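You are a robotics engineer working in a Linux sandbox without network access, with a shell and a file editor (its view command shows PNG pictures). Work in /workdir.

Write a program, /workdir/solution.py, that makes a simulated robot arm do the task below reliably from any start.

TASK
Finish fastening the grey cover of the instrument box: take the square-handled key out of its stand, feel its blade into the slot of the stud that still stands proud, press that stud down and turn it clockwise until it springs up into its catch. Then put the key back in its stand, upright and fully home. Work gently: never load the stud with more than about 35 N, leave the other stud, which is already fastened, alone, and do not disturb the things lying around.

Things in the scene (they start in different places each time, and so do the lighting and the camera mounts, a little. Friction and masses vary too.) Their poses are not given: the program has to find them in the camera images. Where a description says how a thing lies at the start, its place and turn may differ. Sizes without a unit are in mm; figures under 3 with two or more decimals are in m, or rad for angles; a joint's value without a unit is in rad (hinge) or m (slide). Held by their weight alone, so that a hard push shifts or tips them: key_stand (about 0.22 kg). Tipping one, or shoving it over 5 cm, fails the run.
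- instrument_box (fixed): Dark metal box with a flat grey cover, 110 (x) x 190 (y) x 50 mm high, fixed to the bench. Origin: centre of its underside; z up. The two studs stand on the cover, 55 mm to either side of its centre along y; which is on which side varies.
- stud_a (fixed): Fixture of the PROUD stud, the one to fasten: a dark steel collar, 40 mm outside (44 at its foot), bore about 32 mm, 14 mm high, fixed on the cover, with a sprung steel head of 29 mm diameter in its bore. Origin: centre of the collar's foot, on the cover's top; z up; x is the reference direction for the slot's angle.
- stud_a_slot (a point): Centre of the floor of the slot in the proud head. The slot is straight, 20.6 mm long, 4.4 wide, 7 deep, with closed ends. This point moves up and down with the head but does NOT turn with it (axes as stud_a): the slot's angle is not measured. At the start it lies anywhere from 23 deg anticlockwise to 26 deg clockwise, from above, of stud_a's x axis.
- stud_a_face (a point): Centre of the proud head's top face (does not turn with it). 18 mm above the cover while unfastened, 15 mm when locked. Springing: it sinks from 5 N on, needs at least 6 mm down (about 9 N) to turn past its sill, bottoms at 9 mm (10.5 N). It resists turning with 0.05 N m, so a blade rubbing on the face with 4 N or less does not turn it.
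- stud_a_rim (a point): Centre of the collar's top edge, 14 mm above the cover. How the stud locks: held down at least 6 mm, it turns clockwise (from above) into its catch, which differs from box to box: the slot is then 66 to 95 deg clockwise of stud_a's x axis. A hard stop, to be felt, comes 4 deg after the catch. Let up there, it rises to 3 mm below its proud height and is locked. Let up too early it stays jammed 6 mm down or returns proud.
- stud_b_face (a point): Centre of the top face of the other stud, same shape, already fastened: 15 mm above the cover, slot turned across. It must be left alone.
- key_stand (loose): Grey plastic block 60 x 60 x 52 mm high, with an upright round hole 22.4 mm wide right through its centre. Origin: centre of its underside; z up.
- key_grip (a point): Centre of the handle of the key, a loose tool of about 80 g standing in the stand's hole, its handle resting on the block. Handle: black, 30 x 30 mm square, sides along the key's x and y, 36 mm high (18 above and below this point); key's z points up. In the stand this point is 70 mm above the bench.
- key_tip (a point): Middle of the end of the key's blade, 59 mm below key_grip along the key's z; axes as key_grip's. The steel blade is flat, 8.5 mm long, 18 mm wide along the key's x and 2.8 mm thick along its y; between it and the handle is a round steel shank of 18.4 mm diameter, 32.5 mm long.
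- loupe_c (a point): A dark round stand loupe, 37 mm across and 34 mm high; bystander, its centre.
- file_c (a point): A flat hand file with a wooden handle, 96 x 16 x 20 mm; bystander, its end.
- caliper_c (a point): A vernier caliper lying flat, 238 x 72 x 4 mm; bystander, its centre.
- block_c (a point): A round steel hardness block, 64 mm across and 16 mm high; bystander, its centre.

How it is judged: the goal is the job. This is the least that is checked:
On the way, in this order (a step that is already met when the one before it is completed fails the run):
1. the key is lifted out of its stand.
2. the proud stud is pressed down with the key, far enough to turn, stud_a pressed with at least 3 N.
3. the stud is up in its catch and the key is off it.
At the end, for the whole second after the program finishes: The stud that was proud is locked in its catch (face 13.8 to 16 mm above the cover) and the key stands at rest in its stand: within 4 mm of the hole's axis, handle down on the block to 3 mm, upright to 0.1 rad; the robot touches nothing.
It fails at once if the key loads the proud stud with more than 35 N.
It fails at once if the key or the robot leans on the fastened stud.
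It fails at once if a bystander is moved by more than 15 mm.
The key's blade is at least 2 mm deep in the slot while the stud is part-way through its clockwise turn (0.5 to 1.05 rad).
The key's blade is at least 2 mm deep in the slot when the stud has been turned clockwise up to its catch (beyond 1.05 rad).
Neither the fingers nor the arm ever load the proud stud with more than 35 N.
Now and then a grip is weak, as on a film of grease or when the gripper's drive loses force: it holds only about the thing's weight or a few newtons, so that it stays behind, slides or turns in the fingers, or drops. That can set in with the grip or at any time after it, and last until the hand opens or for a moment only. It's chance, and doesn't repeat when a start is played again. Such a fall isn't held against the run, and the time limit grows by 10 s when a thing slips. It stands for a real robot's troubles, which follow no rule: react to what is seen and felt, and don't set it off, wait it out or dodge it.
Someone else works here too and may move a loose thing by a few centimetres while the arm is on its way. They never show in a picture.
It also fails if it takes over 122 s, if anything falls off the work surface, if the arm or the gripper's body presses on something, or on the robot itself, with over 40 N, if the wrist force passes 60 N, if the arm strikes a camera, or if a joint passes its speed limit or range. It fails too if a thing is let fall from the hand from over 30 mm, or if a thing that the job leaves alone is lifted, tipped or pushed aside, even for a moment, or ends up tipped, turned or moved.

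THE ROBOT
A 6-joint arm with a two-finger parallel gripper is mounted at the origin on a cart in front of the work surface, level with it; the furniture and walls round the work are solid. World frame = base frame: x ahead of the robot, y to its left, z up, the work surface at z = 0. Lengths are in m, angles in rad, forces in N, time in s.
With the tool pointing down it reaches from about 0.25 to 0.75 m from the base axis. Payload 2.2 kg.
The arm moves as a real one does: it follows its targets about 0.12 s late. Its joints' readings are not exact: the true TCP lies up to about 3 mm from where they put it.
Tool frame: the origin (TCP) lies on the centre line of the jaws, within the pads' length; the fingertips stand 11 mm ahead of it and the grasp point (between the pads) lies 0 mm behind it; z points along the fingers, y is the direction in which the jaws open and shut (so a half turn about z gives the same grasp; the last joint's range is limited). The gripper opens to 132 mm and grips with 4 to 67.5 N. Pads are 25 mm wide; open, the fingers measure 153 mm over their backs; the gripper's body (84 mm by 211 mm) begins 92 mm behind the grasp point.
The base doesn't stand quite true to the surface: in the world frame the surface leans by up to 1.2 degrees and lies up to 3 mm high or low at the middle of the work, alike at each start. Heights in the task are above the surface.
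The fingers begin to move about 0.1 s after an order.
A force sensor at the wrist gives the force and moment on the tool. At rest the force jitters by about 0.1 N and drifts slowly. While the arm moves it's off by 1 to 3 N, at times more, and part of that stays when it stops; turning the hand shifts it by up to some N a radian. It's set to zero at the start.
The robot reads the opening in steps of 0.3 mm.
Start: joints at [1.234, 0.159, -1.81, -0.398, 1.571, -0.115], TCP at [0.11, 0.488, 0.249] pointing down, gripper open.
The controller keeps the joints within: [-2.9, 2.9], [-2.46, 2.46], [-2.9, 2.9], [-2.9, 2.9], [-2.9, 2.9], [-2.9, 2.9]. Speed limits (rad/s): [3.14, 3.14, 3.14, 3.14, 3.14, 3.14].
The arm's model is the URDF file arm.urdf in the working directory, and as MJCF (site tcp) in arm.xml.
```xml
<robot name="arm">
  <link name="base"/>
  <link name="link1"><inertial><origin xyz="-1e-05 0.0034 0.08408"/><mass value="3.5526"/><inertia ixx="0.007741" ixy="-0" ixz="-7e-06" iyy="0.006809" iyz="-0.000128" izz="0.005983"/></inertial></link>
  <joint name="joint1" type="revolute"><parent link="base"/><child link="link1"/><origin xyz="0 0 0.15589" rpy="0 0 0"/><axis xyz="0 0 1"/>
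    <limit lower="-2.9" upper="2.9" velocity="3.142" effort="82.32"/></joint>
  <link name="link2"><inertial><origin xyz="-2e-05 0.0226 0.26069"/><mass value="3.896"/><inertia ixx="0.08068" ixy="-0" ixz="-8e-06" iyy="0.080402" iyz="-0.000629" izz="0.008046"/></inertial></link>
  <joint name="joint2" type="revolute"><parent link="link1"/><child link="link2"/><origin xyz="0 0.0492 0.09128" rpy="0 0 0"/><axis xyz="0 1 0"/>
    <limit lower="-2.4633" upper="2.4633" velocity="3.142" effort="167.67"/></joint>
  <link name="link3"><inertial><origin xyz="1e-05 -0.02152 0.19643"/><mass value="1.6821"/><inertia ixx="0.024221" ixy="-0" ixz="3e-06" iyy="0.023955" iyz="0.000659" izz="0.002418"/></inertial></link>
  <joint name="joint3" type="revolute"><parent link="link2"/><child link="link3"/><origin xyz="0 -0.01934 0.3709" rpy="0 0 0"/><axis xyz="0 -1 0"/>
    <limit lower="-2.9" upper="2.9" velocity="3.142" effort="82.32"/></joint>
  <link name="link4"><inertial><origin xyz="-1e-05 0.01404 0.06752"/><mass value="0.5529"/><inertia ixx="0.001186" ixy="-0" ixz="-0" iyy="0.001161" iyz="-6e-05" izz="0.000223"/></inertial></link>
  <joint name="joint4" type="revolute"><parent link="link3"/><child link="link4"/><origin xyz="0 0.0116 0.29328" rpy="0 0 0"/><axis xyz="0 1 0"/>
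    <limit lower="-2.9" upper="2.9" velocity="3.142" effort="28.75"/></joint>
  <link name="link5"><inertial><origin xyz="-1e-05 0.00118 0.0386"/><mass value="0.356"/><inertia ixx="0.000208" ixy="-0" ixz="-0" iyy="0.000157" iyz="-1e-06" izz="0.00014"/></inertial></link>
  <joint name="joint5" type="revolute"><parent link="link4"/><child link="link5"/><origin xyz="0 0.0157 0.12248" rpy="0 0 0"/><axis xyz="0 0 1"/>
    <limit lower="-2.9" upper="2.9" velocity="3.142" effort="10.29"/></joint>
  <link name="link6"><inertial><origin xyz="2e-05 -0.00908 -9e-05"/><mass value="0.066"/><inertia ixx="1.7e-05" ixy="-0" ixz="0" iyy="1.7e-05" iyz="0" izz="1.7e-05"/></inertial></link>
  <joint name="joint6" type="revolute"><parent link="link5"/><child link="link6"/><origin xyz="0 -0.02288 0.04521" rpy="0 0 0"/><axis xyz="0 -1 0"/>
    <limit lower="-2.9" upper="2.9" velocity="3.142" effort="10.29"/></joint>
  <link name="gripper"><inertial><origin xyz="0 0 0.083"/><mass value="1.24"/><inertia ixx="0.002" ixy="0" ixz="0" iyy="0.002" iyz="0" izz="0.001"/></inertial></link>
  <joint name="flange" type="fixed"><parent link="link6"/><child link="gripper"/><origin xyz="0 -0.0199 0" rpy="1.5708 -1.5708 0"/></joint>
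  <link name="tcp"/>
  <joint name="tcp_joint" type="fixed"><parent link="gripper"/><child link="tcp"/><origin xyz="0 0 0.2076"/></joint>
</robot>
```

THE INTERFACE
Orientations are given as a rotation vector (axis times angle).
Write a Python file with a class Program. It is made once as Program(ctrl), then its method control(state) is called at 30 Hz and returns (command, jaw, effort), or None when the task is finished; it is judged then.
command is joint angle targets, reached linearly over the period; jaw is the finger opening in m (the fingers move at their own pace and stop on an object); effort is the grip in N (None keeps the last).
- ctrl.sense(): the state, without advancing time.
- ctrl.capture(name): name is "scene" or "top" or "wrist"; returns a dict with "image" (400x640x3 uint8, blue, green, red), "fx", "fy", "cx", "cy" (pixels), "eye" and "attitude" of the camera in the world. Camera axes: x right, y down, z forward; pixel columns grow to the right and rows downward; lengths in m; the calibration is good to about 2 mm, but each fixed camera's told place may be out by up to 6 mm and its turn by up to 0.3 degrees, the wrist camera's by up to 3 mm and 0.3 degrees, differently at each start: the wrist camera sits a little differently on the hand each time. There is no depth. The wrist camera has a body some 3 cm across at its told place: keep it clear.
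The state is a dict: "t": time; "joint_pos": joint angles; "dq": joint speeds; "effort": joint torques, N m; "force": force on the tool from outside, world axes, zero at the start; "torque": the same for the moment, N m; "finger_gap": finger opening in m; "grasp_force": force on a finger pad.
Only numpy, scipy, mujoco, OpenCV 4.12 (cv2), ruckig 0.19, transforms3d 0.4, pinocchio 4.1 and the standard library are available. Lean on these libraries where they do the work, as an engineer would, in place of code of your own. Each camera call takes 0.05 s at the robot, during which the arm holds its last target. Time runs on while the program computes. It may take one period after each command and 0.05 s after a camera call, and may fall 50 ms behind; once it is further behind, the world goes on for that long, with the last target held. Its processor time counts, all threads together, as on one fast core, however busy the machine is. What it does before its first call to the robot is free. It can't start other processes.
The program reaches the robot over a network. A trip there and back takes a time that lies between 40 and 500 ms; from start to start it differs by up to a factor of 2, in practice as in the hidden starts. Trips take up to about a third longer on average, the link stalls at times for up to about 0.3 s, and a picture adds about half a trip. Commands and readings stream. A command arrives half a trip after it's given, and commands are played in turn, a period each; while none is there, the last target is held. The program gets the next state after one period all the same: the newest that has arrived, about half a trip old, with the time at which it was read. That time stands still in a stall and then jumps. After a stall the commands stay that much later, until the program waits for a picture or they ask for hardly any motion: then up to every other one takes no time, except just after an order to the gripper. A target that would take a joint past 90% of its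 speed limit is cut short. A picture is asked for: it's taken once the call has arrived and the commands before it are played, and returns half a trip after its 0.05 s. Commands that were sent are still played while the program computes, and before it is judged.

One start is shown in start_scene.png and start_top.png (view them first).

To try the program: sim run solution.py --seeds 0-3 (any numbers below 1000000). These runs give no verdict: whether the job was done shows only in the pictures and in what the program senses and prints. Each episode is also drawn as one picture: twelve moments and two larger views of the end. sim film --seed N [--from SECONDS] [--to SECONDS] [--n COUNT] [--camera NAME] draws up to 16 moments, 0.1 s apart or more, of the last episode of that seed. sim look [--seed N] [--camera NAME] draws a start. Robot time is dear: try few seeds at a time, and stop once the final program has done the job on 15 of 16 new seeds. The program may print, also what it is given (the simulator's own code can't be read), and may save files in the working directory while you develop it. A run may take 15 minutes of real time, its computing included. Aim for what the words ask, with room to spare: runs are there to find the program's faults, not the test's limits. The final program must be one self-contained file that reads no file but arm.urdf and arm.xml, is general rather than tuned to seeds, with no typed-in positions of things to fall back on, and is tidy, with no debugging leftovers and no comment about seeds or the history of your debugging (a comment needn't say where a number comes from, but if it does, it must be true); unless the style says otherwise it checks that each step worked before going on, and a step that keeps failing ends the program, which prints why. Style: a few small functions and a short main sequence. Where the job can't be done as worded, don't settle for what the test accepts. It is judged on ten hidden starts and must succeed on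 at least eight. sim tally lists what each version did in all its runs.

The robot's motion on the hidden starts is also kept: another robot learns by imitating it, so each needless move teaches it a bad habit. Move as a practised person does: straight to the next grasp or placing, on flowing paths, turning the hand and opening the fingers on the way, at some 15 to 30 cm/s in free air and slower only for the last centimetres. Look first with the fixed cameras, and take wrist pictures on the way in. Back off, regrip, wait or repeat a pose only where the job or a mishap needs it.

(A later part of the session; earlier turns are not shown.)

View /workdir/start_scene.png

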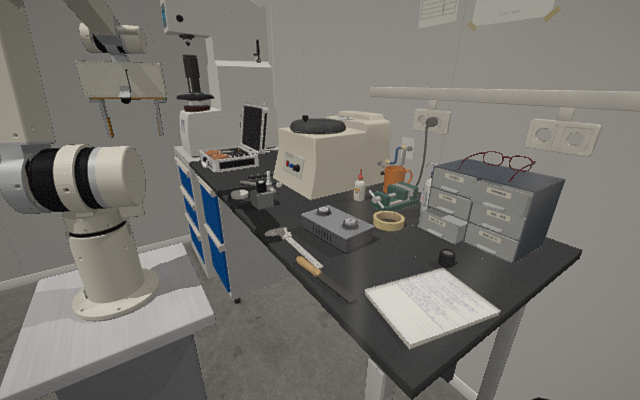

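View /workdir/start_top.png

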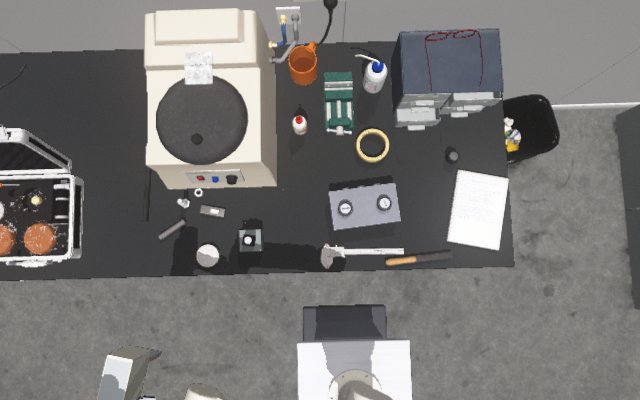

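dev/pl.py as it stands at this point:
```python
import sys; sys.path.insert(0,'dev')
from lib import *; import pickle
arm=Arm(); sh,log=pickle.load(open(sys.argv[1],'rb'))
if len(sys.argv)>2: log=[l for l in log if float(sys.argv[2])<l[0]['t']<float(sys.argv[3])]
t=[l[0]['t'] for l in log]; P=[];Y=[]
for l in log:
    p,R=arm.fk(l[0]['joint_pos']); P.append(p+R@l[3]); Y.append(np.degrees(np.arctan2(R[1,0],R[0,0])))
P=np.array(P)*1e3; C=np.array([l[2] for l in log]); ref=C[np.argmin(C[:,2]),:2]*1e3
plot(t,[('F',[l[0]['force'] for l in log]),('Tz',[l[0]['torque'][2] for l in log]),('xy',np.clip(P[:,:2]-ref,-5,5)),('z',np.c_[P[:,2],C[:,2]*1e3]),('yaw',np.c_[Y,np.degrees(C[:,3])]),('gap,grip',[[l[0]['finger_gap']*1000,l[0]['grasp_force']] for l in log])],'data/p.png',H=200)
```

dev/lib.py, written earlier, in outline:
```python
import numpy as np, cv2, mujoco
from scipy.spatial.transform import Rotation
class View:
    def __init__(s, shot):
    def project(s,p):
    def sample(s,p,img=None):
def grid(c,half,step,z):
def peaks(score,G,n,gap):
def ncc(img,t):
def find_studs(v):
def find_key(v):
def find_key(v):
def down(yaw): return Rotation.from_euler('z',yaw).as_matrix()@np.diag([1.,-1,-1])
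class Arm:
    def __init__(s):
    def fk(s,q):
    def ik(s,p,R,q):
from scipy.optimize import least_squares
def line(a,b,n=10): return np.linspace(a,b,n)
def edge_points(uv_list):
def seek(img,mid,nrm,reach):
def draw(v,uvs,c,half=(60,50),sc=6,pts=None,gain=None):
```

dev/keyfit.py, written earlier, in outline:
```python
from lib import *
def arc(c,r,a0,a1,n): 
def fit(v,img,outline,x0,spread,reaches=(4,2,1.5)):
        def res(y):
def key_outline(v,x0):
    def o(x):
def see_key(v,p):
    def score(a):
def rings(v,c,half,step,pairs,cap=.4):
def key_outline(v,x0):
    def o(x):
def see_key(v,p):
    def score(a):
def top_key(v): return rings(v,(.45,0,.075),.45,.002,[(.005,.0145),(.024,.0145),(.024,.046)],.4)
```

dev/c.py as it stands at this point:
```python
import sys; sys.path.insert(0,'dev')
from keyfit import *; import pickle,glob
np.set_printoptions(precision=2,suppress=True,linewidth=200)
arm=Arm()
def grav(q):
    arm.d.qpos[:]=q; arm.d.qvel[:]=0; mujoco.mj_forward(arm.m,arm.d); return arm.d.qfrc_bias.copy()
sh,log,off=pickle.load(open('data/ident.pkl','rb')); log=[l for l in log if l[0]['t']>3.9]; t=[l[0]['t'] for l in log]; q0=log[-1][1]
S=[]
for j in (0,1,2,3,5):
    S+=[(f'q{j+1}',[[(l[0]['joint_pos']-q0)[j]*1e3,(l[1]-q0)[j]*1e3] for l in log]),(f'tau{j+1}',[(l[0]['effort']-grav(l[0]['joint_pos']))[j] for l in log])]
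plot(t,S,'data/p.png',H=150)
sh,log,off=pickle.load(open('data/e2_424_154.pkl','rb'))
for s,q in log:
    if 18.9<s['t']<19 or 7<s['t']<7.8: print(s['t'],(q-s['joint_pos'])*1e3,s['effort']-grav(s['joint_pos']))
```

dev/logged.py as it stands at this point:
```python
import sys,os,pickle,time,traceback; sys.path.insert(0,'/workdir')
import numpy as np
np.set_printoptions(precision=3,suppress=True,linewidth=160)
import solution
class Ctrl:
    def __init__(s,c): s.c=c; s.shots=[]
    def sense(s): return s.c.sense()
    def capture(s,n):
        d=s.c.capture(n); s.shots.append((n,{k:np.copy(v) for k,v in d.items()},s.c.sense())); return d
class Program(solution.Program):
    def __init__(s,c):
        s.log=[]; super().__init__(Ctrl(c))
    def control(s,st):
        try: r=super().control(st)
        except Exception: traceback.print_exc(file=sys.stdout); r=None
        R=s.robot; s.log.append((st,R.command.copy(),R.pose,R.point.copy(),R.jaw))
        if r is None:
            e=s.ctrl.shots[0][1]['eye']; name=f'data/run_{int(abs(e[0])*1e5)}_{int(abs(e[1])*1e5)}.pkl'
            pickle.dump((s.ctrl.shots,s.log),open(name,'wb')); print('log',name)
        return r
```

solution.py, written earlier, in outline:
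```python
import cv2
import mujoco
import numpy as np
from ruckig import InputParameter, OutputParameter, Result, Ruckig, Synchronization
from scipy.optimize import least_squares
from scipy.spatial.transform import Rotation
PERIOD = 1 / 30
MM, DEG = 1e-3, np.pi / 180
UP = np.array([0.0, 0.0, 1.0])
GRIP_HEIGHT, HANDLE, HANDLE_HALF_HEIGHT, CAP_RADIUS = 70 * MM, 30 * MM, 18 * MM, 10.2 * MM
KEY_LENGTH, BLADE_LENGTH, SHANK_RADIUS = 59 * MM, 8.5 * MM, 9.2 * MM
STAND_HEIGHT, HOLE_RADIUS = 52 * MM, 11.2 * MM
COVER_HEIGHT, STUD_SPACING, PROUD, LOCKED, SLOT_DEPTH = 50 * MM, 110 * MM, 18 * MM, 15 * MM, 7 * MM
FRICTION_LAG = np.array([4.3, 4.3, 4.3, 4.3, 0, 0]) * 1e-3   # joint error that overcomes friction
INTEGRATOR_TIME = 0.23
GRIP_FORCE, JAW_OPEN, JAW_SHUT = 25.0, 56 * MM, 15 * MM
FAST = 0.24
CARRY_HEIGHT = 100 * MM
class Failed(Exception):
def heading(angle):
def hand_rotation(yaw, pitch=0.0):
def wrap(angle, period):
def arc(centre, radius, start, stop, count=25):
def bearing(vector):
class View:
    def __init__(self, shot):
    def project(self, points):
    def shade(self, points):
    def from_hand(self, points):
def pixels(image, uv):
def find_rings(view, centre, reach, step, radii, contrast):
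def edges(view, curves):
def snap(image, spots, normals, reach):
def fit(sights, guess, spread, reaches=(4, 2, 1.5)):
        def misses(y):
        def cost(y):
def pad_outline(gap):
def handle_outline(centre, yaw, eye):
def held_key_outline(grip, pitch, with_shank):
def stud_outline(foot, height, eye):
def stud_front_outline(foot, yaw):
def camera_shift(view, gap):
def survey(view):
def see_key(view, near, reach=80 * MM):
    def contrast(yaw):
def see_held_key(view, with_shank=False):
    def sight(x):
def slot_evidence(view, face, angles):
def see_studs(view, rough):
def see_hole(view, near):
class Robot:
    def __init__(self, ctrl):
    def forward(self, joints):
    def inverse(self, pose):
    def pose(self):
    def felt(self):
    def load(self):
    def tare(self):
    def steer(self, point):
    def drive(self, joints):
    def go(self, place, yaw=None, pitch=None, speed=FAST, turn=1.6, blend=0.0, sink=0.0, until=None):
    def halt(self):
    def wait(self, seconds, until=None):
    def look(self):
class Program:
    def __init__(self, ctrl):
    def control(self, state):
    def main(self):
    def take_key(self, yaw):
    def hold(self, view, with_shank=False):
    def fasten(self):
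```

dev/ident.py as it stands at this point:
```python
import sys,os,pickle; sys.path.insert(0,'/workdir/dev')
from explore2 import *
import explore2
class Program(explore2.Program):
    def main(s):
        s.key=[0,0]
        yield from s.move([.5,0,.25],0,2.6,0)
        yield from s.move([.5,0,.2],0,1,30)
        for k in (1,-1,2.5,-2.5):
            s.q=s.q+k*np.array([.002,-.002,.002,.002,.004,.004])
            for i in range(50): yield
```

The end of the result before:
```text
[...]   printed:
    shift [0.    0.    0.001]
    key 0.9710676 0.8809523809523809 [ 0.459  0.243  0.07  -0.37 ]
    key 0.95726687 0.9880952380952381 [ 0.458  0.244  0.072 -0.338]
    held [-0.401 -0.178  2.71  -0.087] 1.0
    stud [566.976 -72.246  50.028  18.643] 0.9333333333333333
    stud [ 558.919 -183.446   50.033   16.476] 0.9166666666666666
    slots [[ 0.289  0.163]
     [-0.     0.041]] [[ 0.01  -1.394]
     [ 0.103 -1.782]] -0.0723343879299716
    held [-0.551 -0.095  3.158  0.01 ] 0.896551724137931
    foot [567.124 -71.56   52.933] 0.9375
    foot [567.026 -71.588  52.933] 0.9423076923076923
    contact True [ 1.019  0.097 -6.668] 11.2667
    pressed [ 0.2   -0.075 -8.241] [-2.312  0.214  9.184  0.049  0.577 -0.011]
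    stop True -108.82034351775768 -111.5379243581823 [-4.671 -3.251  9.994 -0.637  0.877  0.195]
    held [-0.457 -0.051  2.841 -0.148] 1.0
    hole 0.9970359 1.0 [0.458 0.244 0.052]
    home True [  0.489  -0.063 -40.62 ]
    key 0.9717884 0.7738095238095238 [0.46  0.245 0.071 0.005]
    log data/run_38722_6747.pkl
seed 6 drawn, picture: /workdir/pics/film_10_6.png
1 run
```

```bash
cd /workdir; python3 dev/pl.py data/run_38722_6747.pkl; cp data/p.png data/p0.png; python3 dev/pl.py data/run_38722_6747.pkl 9 28
```

View /workdir/data/p.png

View /workdir/pics/film_10_6.png

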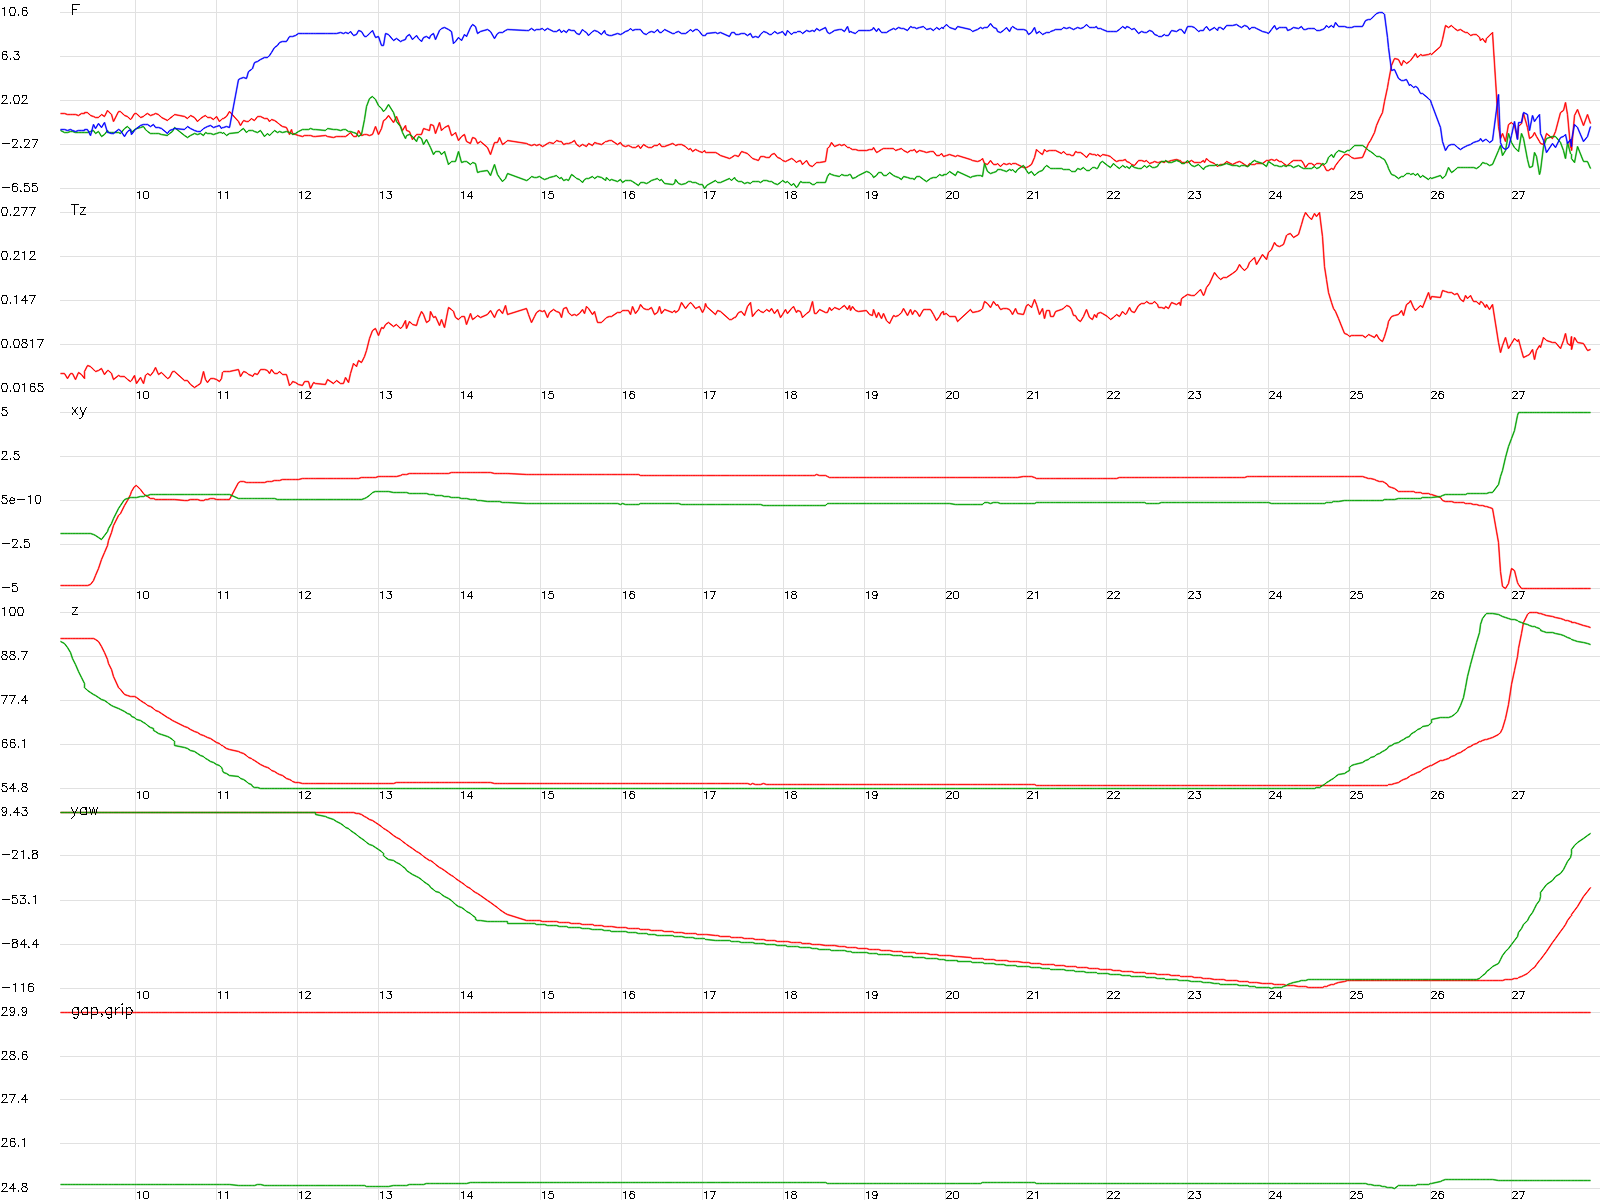

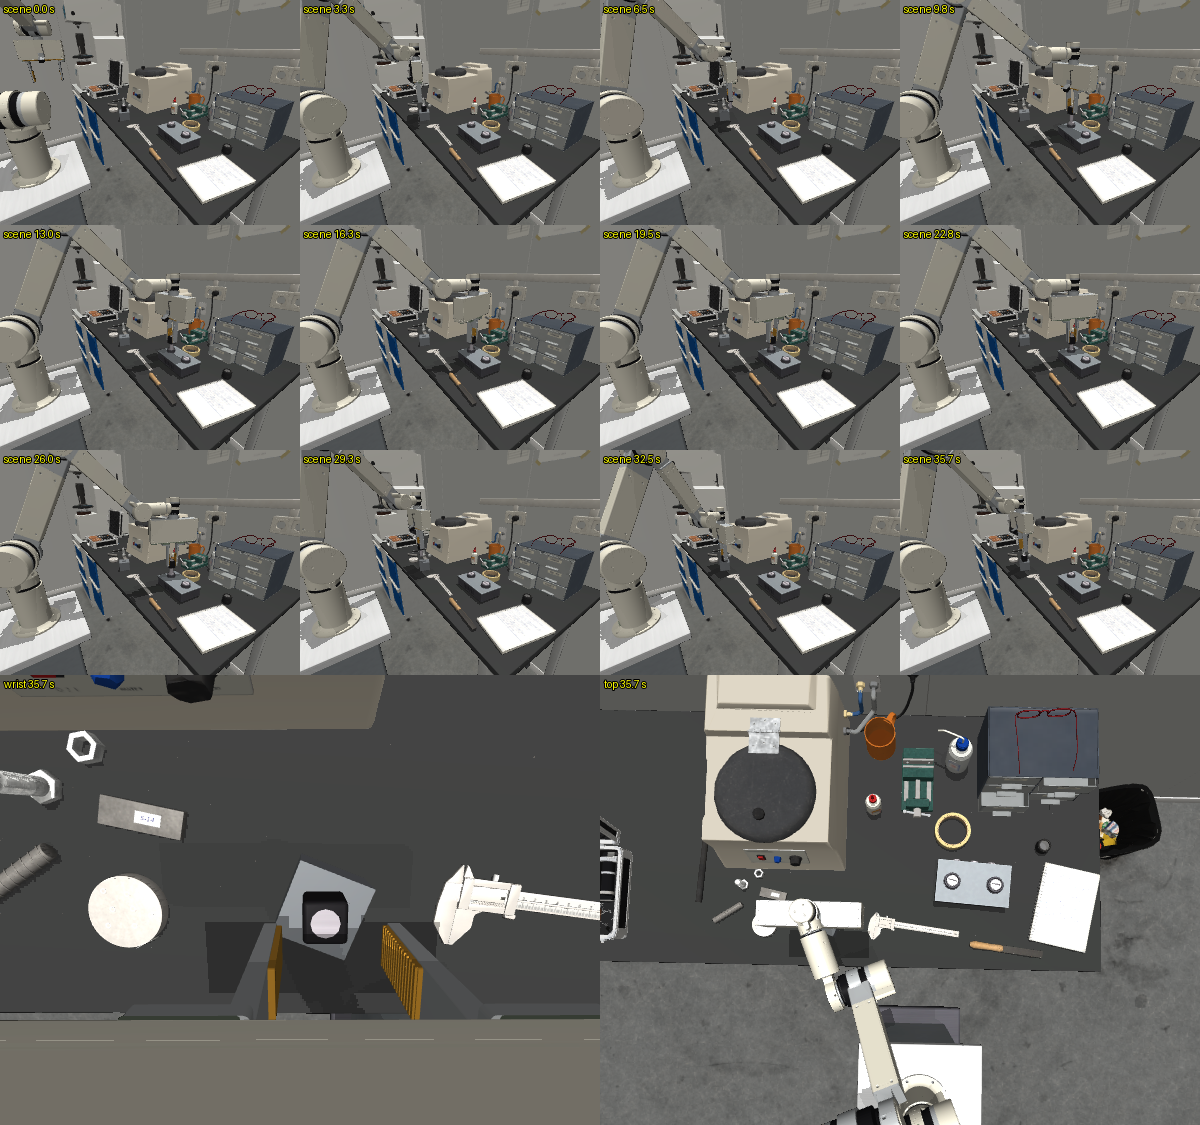

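```bash
cd /workdir; cat > dev/pr.py <<'E'
import sys; sys.path.insert(0,'dev')
from lib import *; import pickle
np.set_printoptions(precision=1,suppress=True,linewidth=220,floatmode='fixed')
arm=Arm(); sh,log=pickle.load(open(sys.argv[1],'rb'))
def grav(q):
    arm.d.qpos[:]=q; arm.d.qvel[:]=0; mujoco.mj_forward(arm.m,arm.d); return arm.d.qfrc_bias.copy()
log=[l for l in log if float(sys.argv[2])<l[0]['t']<float(sys.argv[3])]; q0=log[0][1]
for s,q,pose,pt,jaw in log[::int(sys.argv[4])]:
    p,R=arm.fk(s['joint_pos'])
    print(f"{s['t']:.2f}",pose[:3]*1e3,(p+R@pt)*1e3,'cmd',((q-q0)*1e3)[:4],'q',((s['joint_pos']-q0)*1e3)[:4],'tau',(s['effort']-grav(s['joint_pos']))[:4],s['force'])
E
python3 dev/pr.py data/run_38722_6747.pkl 24.2 27.2 3; python3 dev/pl.py data/run_38722_6747.pkl
```

View /workdir/data/p.png

```text
24.22 [567.0 -71.6  54.8] [568.4 -71.8  55.5] cmd [0.0 0.0 0.0 0.0] q [ 1.3  0.5 -6.7 -1.7] tau [ 1.2 11.3 -8.2 -0.6] [-4.3 -4.4  9.1]
24.30 [567.0 -71.6  54.8] [568.4 -71.8  55.5] cmd [-0.0  0.0 -3.0  0.0] q [ 1.3  0.5 -6.7 -1.7] tau [ 1.2 11.3 -8.2 -0.6] [-3.9 -4.5  9.0]
24.43 [567.0 -71.6  54.8] [568.4 -71.8  55.5] cmd [-0.0  0.1 -4.9  0.1] q [ 1.3  0.5 -6.7 -1.7] tau [ 1.1 11.3 -8.1 -0.6] [-4.2 -4.6  8.9]
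24.52 [567.0 -71.6  54.8] [568.4 -71.8  55.5] cmd [-0.0  0.1 -6.1  0.1] q [ 1.2  0.5 -6.7 -1.7] tau [ 1.1 11.2 -8.2 -0.6] [-4.2 -4.6  8.9]
24.62 [567.0 -71.6  55.0] [568.4 -71.8  55.5] cmd [-0.0 -0.3 -6.7  8.1] q [ 1.2  0.5 -6.7 -1.7] tau [ 1.2 11.3 -8.2 -0.6] [-4.2 -4.6  8.8]
24.71 [567.0 -71.6  56.1] [568.4 -71.8  55.5] cmd [-0.0 -2.5 -6.0  8.9] q [ 1.3  0.5 -6.7 -1.7] tau [ 1.2 11.3 -1.2 -0.6] [-4.8 -4.0  9.2]
24.80 [567.0 -71.6  57.3] [568.4 -71.7  55.5] cmd [-0.0 -4.7 -4.9 10.9] q [ 1.3  0.5 -6.7 -1.7] tau [ 1.1 11.3 -1.7 -0.5] [-4.8 -3.6  9.1]
24.93 [567.0 -71.6  58.5] [568.4 -71.6  55.5] cmd [-0.0 -7.0 -3.8 13.4] q [ 1.3  0.5 -6.7 -1.7] tau [ 1.2 11.4 -4.1 -0.6] [-3.3 -3.1  9.2]
24.99 [567.0 -71.6  59.7] [568.4 -71.6  55.5] cmd [-0.0 -9.2 -2.5 16.3] q [ 1.3  0.5 -6.7 -1.7] tau [ 1.1 11.5 -5.0 -0.6] [-3.3 -2.9  9.0]
25.06 [567.0 -71.6  60.9] [568.4 -71.6  55.5] cmd [ -0.0 -11.4  -1.2  19.5] q [ 1.3  0.5 -6.7 -1.7] tau [ 1.1 11.1 -5.6  1.3] [-3.6 -2.4  9.2]
25.23 [567.0 -71.6  62.1] [568.3 -71.6  55.4] cmd [ -0.0 -13.6   0.2  22.9] q [ 1.3  0.5 -6.6 -1.3] tau [ 1.1  3.4 -4.8  2.8] [-2.2 -2.9  9.8]
25.33 [567.0 -71.6  63.3] [568.1 -71.6  55.4] cmd [ -0.0 -15.8   1.6  26.3] q [ 1.3  0.5 -6.5 -0.7] tau [ 1.1 -2.4 -3.4  3.4] [-0.5 -3.5 10.4]
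25.43 [567.0 -71.6  64.5] [568.0 -71.6  55.4] cmd [ -0.0 -18.0   3.0  29.9] q [ 1.3  0.4 -6.4  0.0] tau [ 1.2 -6.5 -2.1  4.1] [ 1.8 -3.8 10.3]
25.52 [567.0 -71.6  65.7] [567.7 -71.6  55.7] cmd [ -0.0 -20.2   4.5  33.4] q [ 1.3 -0.6 -6.4  1.5] tau [ 1.1 -7.1 -0.8  4.3] [ 5.4 -5.3  4.9]
25.63 [567.0 -71.6  66.9] [567.5 -71.5  56.6] cmd [ -0.0 -22.4   6.0  37.0] q [ 1.3 -2.6 -5.8  4.4] tau [ 1.2 -7.7 -0.7  4.4] [ 5.4 -5.4  3.9]
25.73 [567.0 -71.6  68.1] [567.5 -71.5  57.7] cmd [ -0.0 -24.6   7.5  40.7] q [ 1.3 -4.6 -4.3  8.1] tau [ 1.2 -7.9 -0.6  4.3] [ 5.7 -5.1  3.4]
25.82 [567.0 -71.6  69.3] [567.5 -71.5  58.6] cmd [ -0.0 -26.7   9.0  44.3] q [ 1.3 -6.3 -3.3 10.9] tau [ 1.2 -8.1 -0.4  4.4] [ 6.5 -5.3  3.3]
25.90 [567.0 -71.6  70.5] [567.4 -71.5  59.4] cmd [ -0.0 -28.9  10.5  48.0] q [ 1.3 -8.0 -2.2 13.9] tau [ 1.1 -8.4 -0.2  4.3] [ 6.4 -5.3  2.7]
26.01 [567.0 -71.6  71.7] [567.3 -71.4  60.6] cmd [ -0.0 -31.0  12.0  51.6] q [  1.3 -10.2  -0.8  17.8] tau [ 1.2 -8.8 -0.1  4.3] [ 6.5 -5.6  1.7]
26.12 [567.0 -71.6  72.8] [567.2 -71.4  61.7] cmd [ -0.0 -32.9  13.5  55.0] q [  1.3 -12.5   0.7  22.2] tau [ 1.2 -9.6  0.3  4.0] [ 7.2 -5.3 -0.6]
26.22 [567.0 -71.6  73.0] [566.9 -71.3  62.4] cmd [ -0.0 -33.2  13.7  55.5] q [  1.3 -13.9   1.7  25.4] tau [  1.1 -11.2   0.5   4.3] [ 9.1 -4.6 -2.4]
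26.33 [567.0 -71.6  74.5] [566.9 -71.3  63.6] cmd [ -0.0 -35.9  15.7  60.2] q [  1.3 -16.2   3.4  29.7] tau [  1.2 -10.9   0.5   4.2] [ 8.8 -4.6 -2.6]
26.43 [567.0 -71.6  80.6] [566.8 -71.2  64.7] cmd [ -0.0 -46.6  23.9  79.0] q [  1.3 -18.2   4.8  33.1] tau [  1.1 -11.0   0.6   4.1] [ 8.6 -4.5 -2.5]
26.53 [566.4 -70.9  89.4] [566.8 -71.2  65.9] cmd [  7.3 -63.0  33.5 105.0] q [  1.3 -20.5   6.3  37.2] tau [  1.1 -11.0   0.7   4.1] [ 8.4 -4.6 -2.1]
26.61 [562.0 -66.3  96.9] [566.7 -71.2  66.7] cmd [ 11.3 -86.1  18.7 120.8] q [  1.3 -22.0   7.3  39.9] tau [  1.2 -10.4   0.7   4.0] [ 7.8 -4.3 -1.7]
26.69 [554.3 -54.9  99.7] [566.6 -71.2  67.3] cmd [  26.9 -110.2   -6.8  109.3] q [  1.3 -23.1   8.0  41.8] tau [  1.2 -10.8   0.9   4.0] [ 8.0 -4.1 -1.8]
26.83 [546.3 -36.6  99.3] [564.6 -70.7  68.5] cmd [  55.9 -130.7  -40.0   97.6] q [  1.3 -27.5  10.1  54.5] tau [  1.0 -15.2   5.3   2.4] [-0.6 -2.9  2.5]
26.93 [538.3 -13.7  98.6] [561.8 -69.2  72.6] cmd [  94.9 -149.7  -72.1   85.0] q [  2.7 -38.0  15.5  78.5] tau [  5.8 -19.4   8.3   1.2] [-2.0 -2.9 -2.8]
27.03 [530.3  10.3  98.0] [563.0 -67.6  85.1] cmd [ 137.7 -166.4 -100.8   73.5] q [  5.5 -60.4  25.4 103.1] tau [  6.8 -16.4   0.1   1.8] [-0.5 -2.6 -0.1]
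27.12 [522.3  34.3  97.3] [562.0 -64.8  94.4] cmd [ 182.2 -180.6 -125.5   63.3] q [ 10.1 -81.9  22.8 113.9] tau [  8.6 -14.2  -9.6   1.0] [-0.2 -1.2 -0.2]
```

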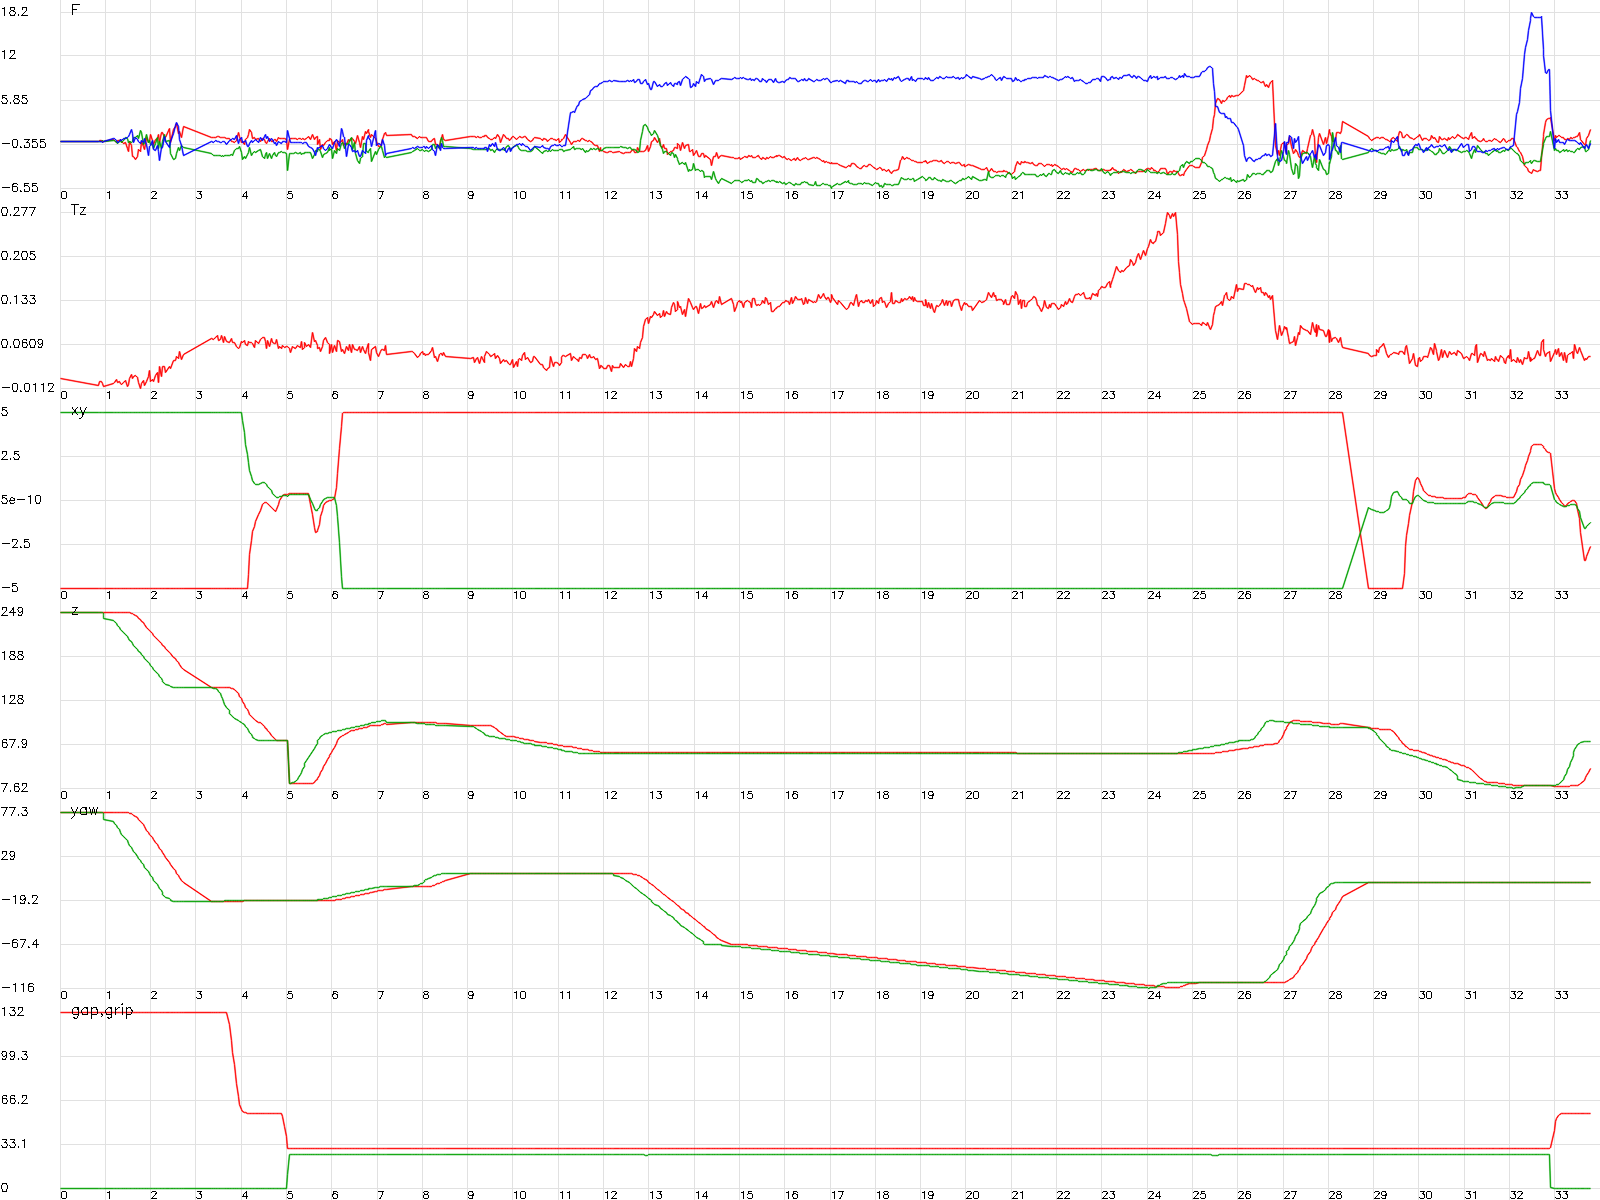

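```bash
cd /workdir; cat > dev/c.py <<'E'
import sys; sys.path.insert(0,'dev')
from keyfit import *; import pickle,glob
np.set_printoptions(precision=3,suppress=True,linewidth=170)
def tri(obs):
    A=np.zeros((3,3));b=np.zeros(3)
    for v,uv in obs:
        d=v.R@np.linalg.solve(v.K,[*uv,1]); d/=np.linalg.norm(d); M=np.eye(3)-np.outer(d,d); A+=M; b+=M@v.eye
    return np.linalg.solve(A,b)
def at(v,uv,z):
    d=v.R@np.linalg.solve(v.K,[*uv,1]); return v.eye+d*(z-v.eye[2])/d[2]
s=pickle.load(open('data/snap1.pkl','rb')); T,S=View(s['top']),View(s['scene'])
print('top corner',tri([(T,(130+535/4,(1420-800)/4)),(S,(170+600/4,90+180/4))]),'bottom',tri([(T,(130+594/4,(1523-800)/4)),(S,(170+590/4,90+425/4))]))
a=View(pickle.load(open('data/ex_526_268.pkl','rb'))[0][1][1]); b=View(pickle.load(open('data/ex_518_172.pkl','rb'))[0][1][1])
print(tri([(a,(1752-1280,38)),(b,(874-640,26))]), at(a,(1678-1280,118),0), at(b,(947-640,114),0))
rows=[]
for f in sorted(glob.glob('data/e2_*'))+sorted(glob.glob('data/ex_*')):
    sh=pickle.load(open(f,'rb'))[0]; k=top_key(View(sh[0][1]))[0][1]; W=[s for s in sh if s[0]=='wrist']; W=W[1:3] if 'e2' in f else W[:2]; col=[]
    for w in W:
        v=View(w[1]); _,(x,g,_)=see_key(v,k); u,t=np.meshgrid(*[np.arange(-20,21)*.0005]*2,indexing='ij'); c,s_=np.cos(x[3]),np.sin(x[3])
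        P=np.dstack([x[0]+c*u-s_*t,x[1]+s_*u+c*t,0*u+x[2]+.018]); im=v.sample(P); m=np.median(im[10:30,10:30]); print(m,im[10:30,10:30].std())
        col.append(cv2.resize(np.clip(128+(im/m-1)*2500,0,255).astype(np.uint8),None,fx=6,fy=6))
    rows.append(np.vstack(col))
cv2.imwrite('data/m.png',np.hstack(rows))
E
python3 dev/c.py
```

View /workdir/data/m.png

```text
top corner [0.631 0.224 0.236] bottom [0.601 0.203 0.02 ]
[0.625 0.225 0.23 ] [0.595 0.202 0.   ] [0.591 0.206 0.   ]
164.20703 1.1519746
137.8125 1.503567
249.6753 1.888382
198.0 21.230719
155.53906 7.0410037
118.26221 1.1123061
152.2539 1.1068386
150.88281 1.1337323
205.08252 1.3342732
158.20605 1.3882365
101.43262 1.1091969
157.66309 1.412447
```

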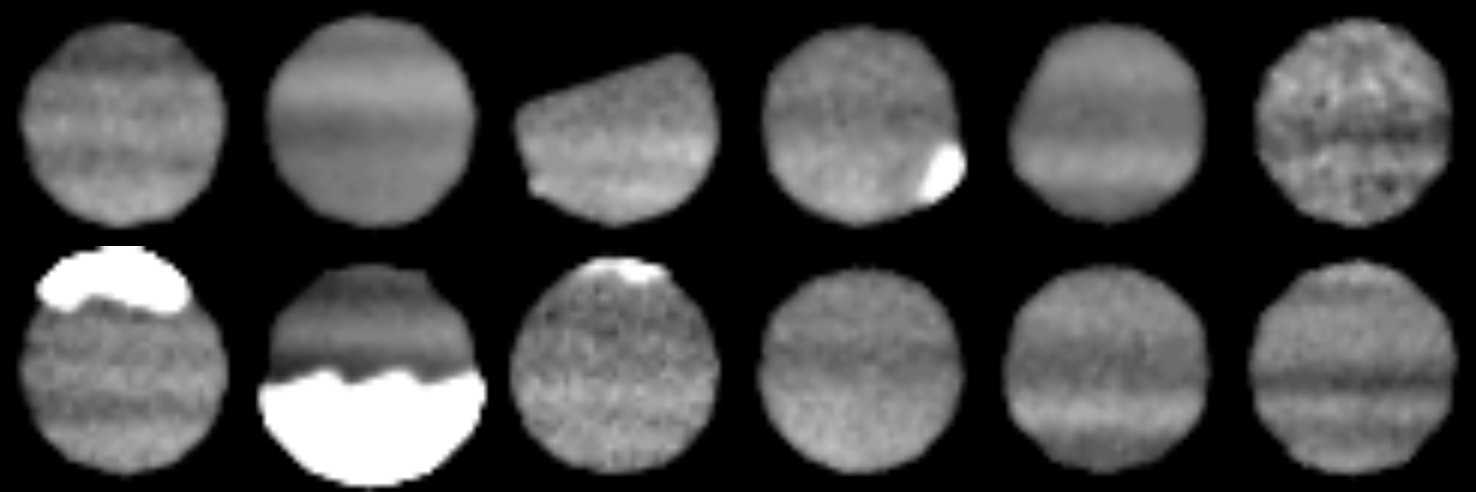

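```bash
cd /workdir; cat > dev/drop.py <<'E'
import sys; sys.path.insert(0,'/workdir/dev')
import logged; from solution import *
class Program(logged.Program):
    def fasten(self):
        r=self.robot; f=0.3+0.6*((self.key[0]*1000)%1)
        goal=np.r_[(self.studs[0]+[-.03,.02,0])[:2],CARRY_HEIGHT]; d=np.linalg.norm(goal-r.pose[:3]); print(f)
        yield from r.go(goal,0,blend=d*(1-f))
        r.jaw=.09
        yield from r.go(goal,0)
        yield from r.wait(1)
        yield from r.go(np.r_[(self.key[:2]+goal[:2])/2-[.05,0],.14],0); r.look(); self.ctrl.capture('scene'); self.ctrl.capture('top')
        yield from r.go(np.array([.27,.12,.16]),0); self.ctrl.capture('top'); r.look()
    def put_back(self):
        yield
E
sim run dev/drop.py --seeds 9-12 | tee data/out.txt | grep -v '^    \(key\|shift\)'; python3 - <<'E'
import pickle,cv2,numpy as np,re
rows=[]
for f in re.findall(r'log (\S+)',open('data/out.txt').read()):
    sh,_=pickle.load(open(f,'rb')); z=lambda im,y,x:cv2.resize(im[y:y+160,x:x+256],(640,400),interpolation=cv2.INTER_CUBIC)
    rows.append(np.hstack([sh[3][1]['image'],z(sh[4][1]['image'],130,200),z(sh[6][1]['image'],140,190)]))
cv2.imwrite('data/m.png',np.vstack(rows))
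E
```

View /workdir/data/m.png

```text
seed 9: ran (12.7 s, 0.06 s of it while the program computed)
  peaks (forces smoothed over 0.04 s; joint_speed as a share of its limit): {'wrist_N': 1.57, 'joint_speed': 0.24}
  printed:
    0.6614284379843411
    log data/run_37705_8136.pkl
seed 10: ran (13.16 s, 0.05 s of it while the program computed)
  peaks (forces smoothed over 0.04 s; joint_speed as a share of its limit): {'wrist_N': 1.86, 'joint_speed': 0.26}
  printed:
    0.7313198562979324
    log data/run_39204_8250.pkl
seed 11: ran (13.76 s, 0.15 s of it while the program computed)
  peaks (forces smoothed over 0.04 s; joint_speed as a share of its limit): {'wrist_N': 1.91, 'joint_speed': 0.23}
  printed:
    0.8396695675622823
    log data/run_38043_8438.pkl
seed 12: ran (13.82 s, 0.14 s of it while the program computed)
  peaks (forces smoothed over 0.04 s; joint_speed as a share of its limit): {'wrist_N': 2.37, 'joint_speed': 0.48}
  printed:
    0.6003757919144505
    log data/run_38402_7847.pkl
seed 9 drawn, picture: /workdir/pics/film_14_9.png
seed 10 drawn, picture: /workdir/pics/film_14_10.png
seed 11 drawn, picture: /workdir/pics/film_14_11.png
seed 12 drawn, picture: /workdir/pics/film_14_12.png
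4 run
```

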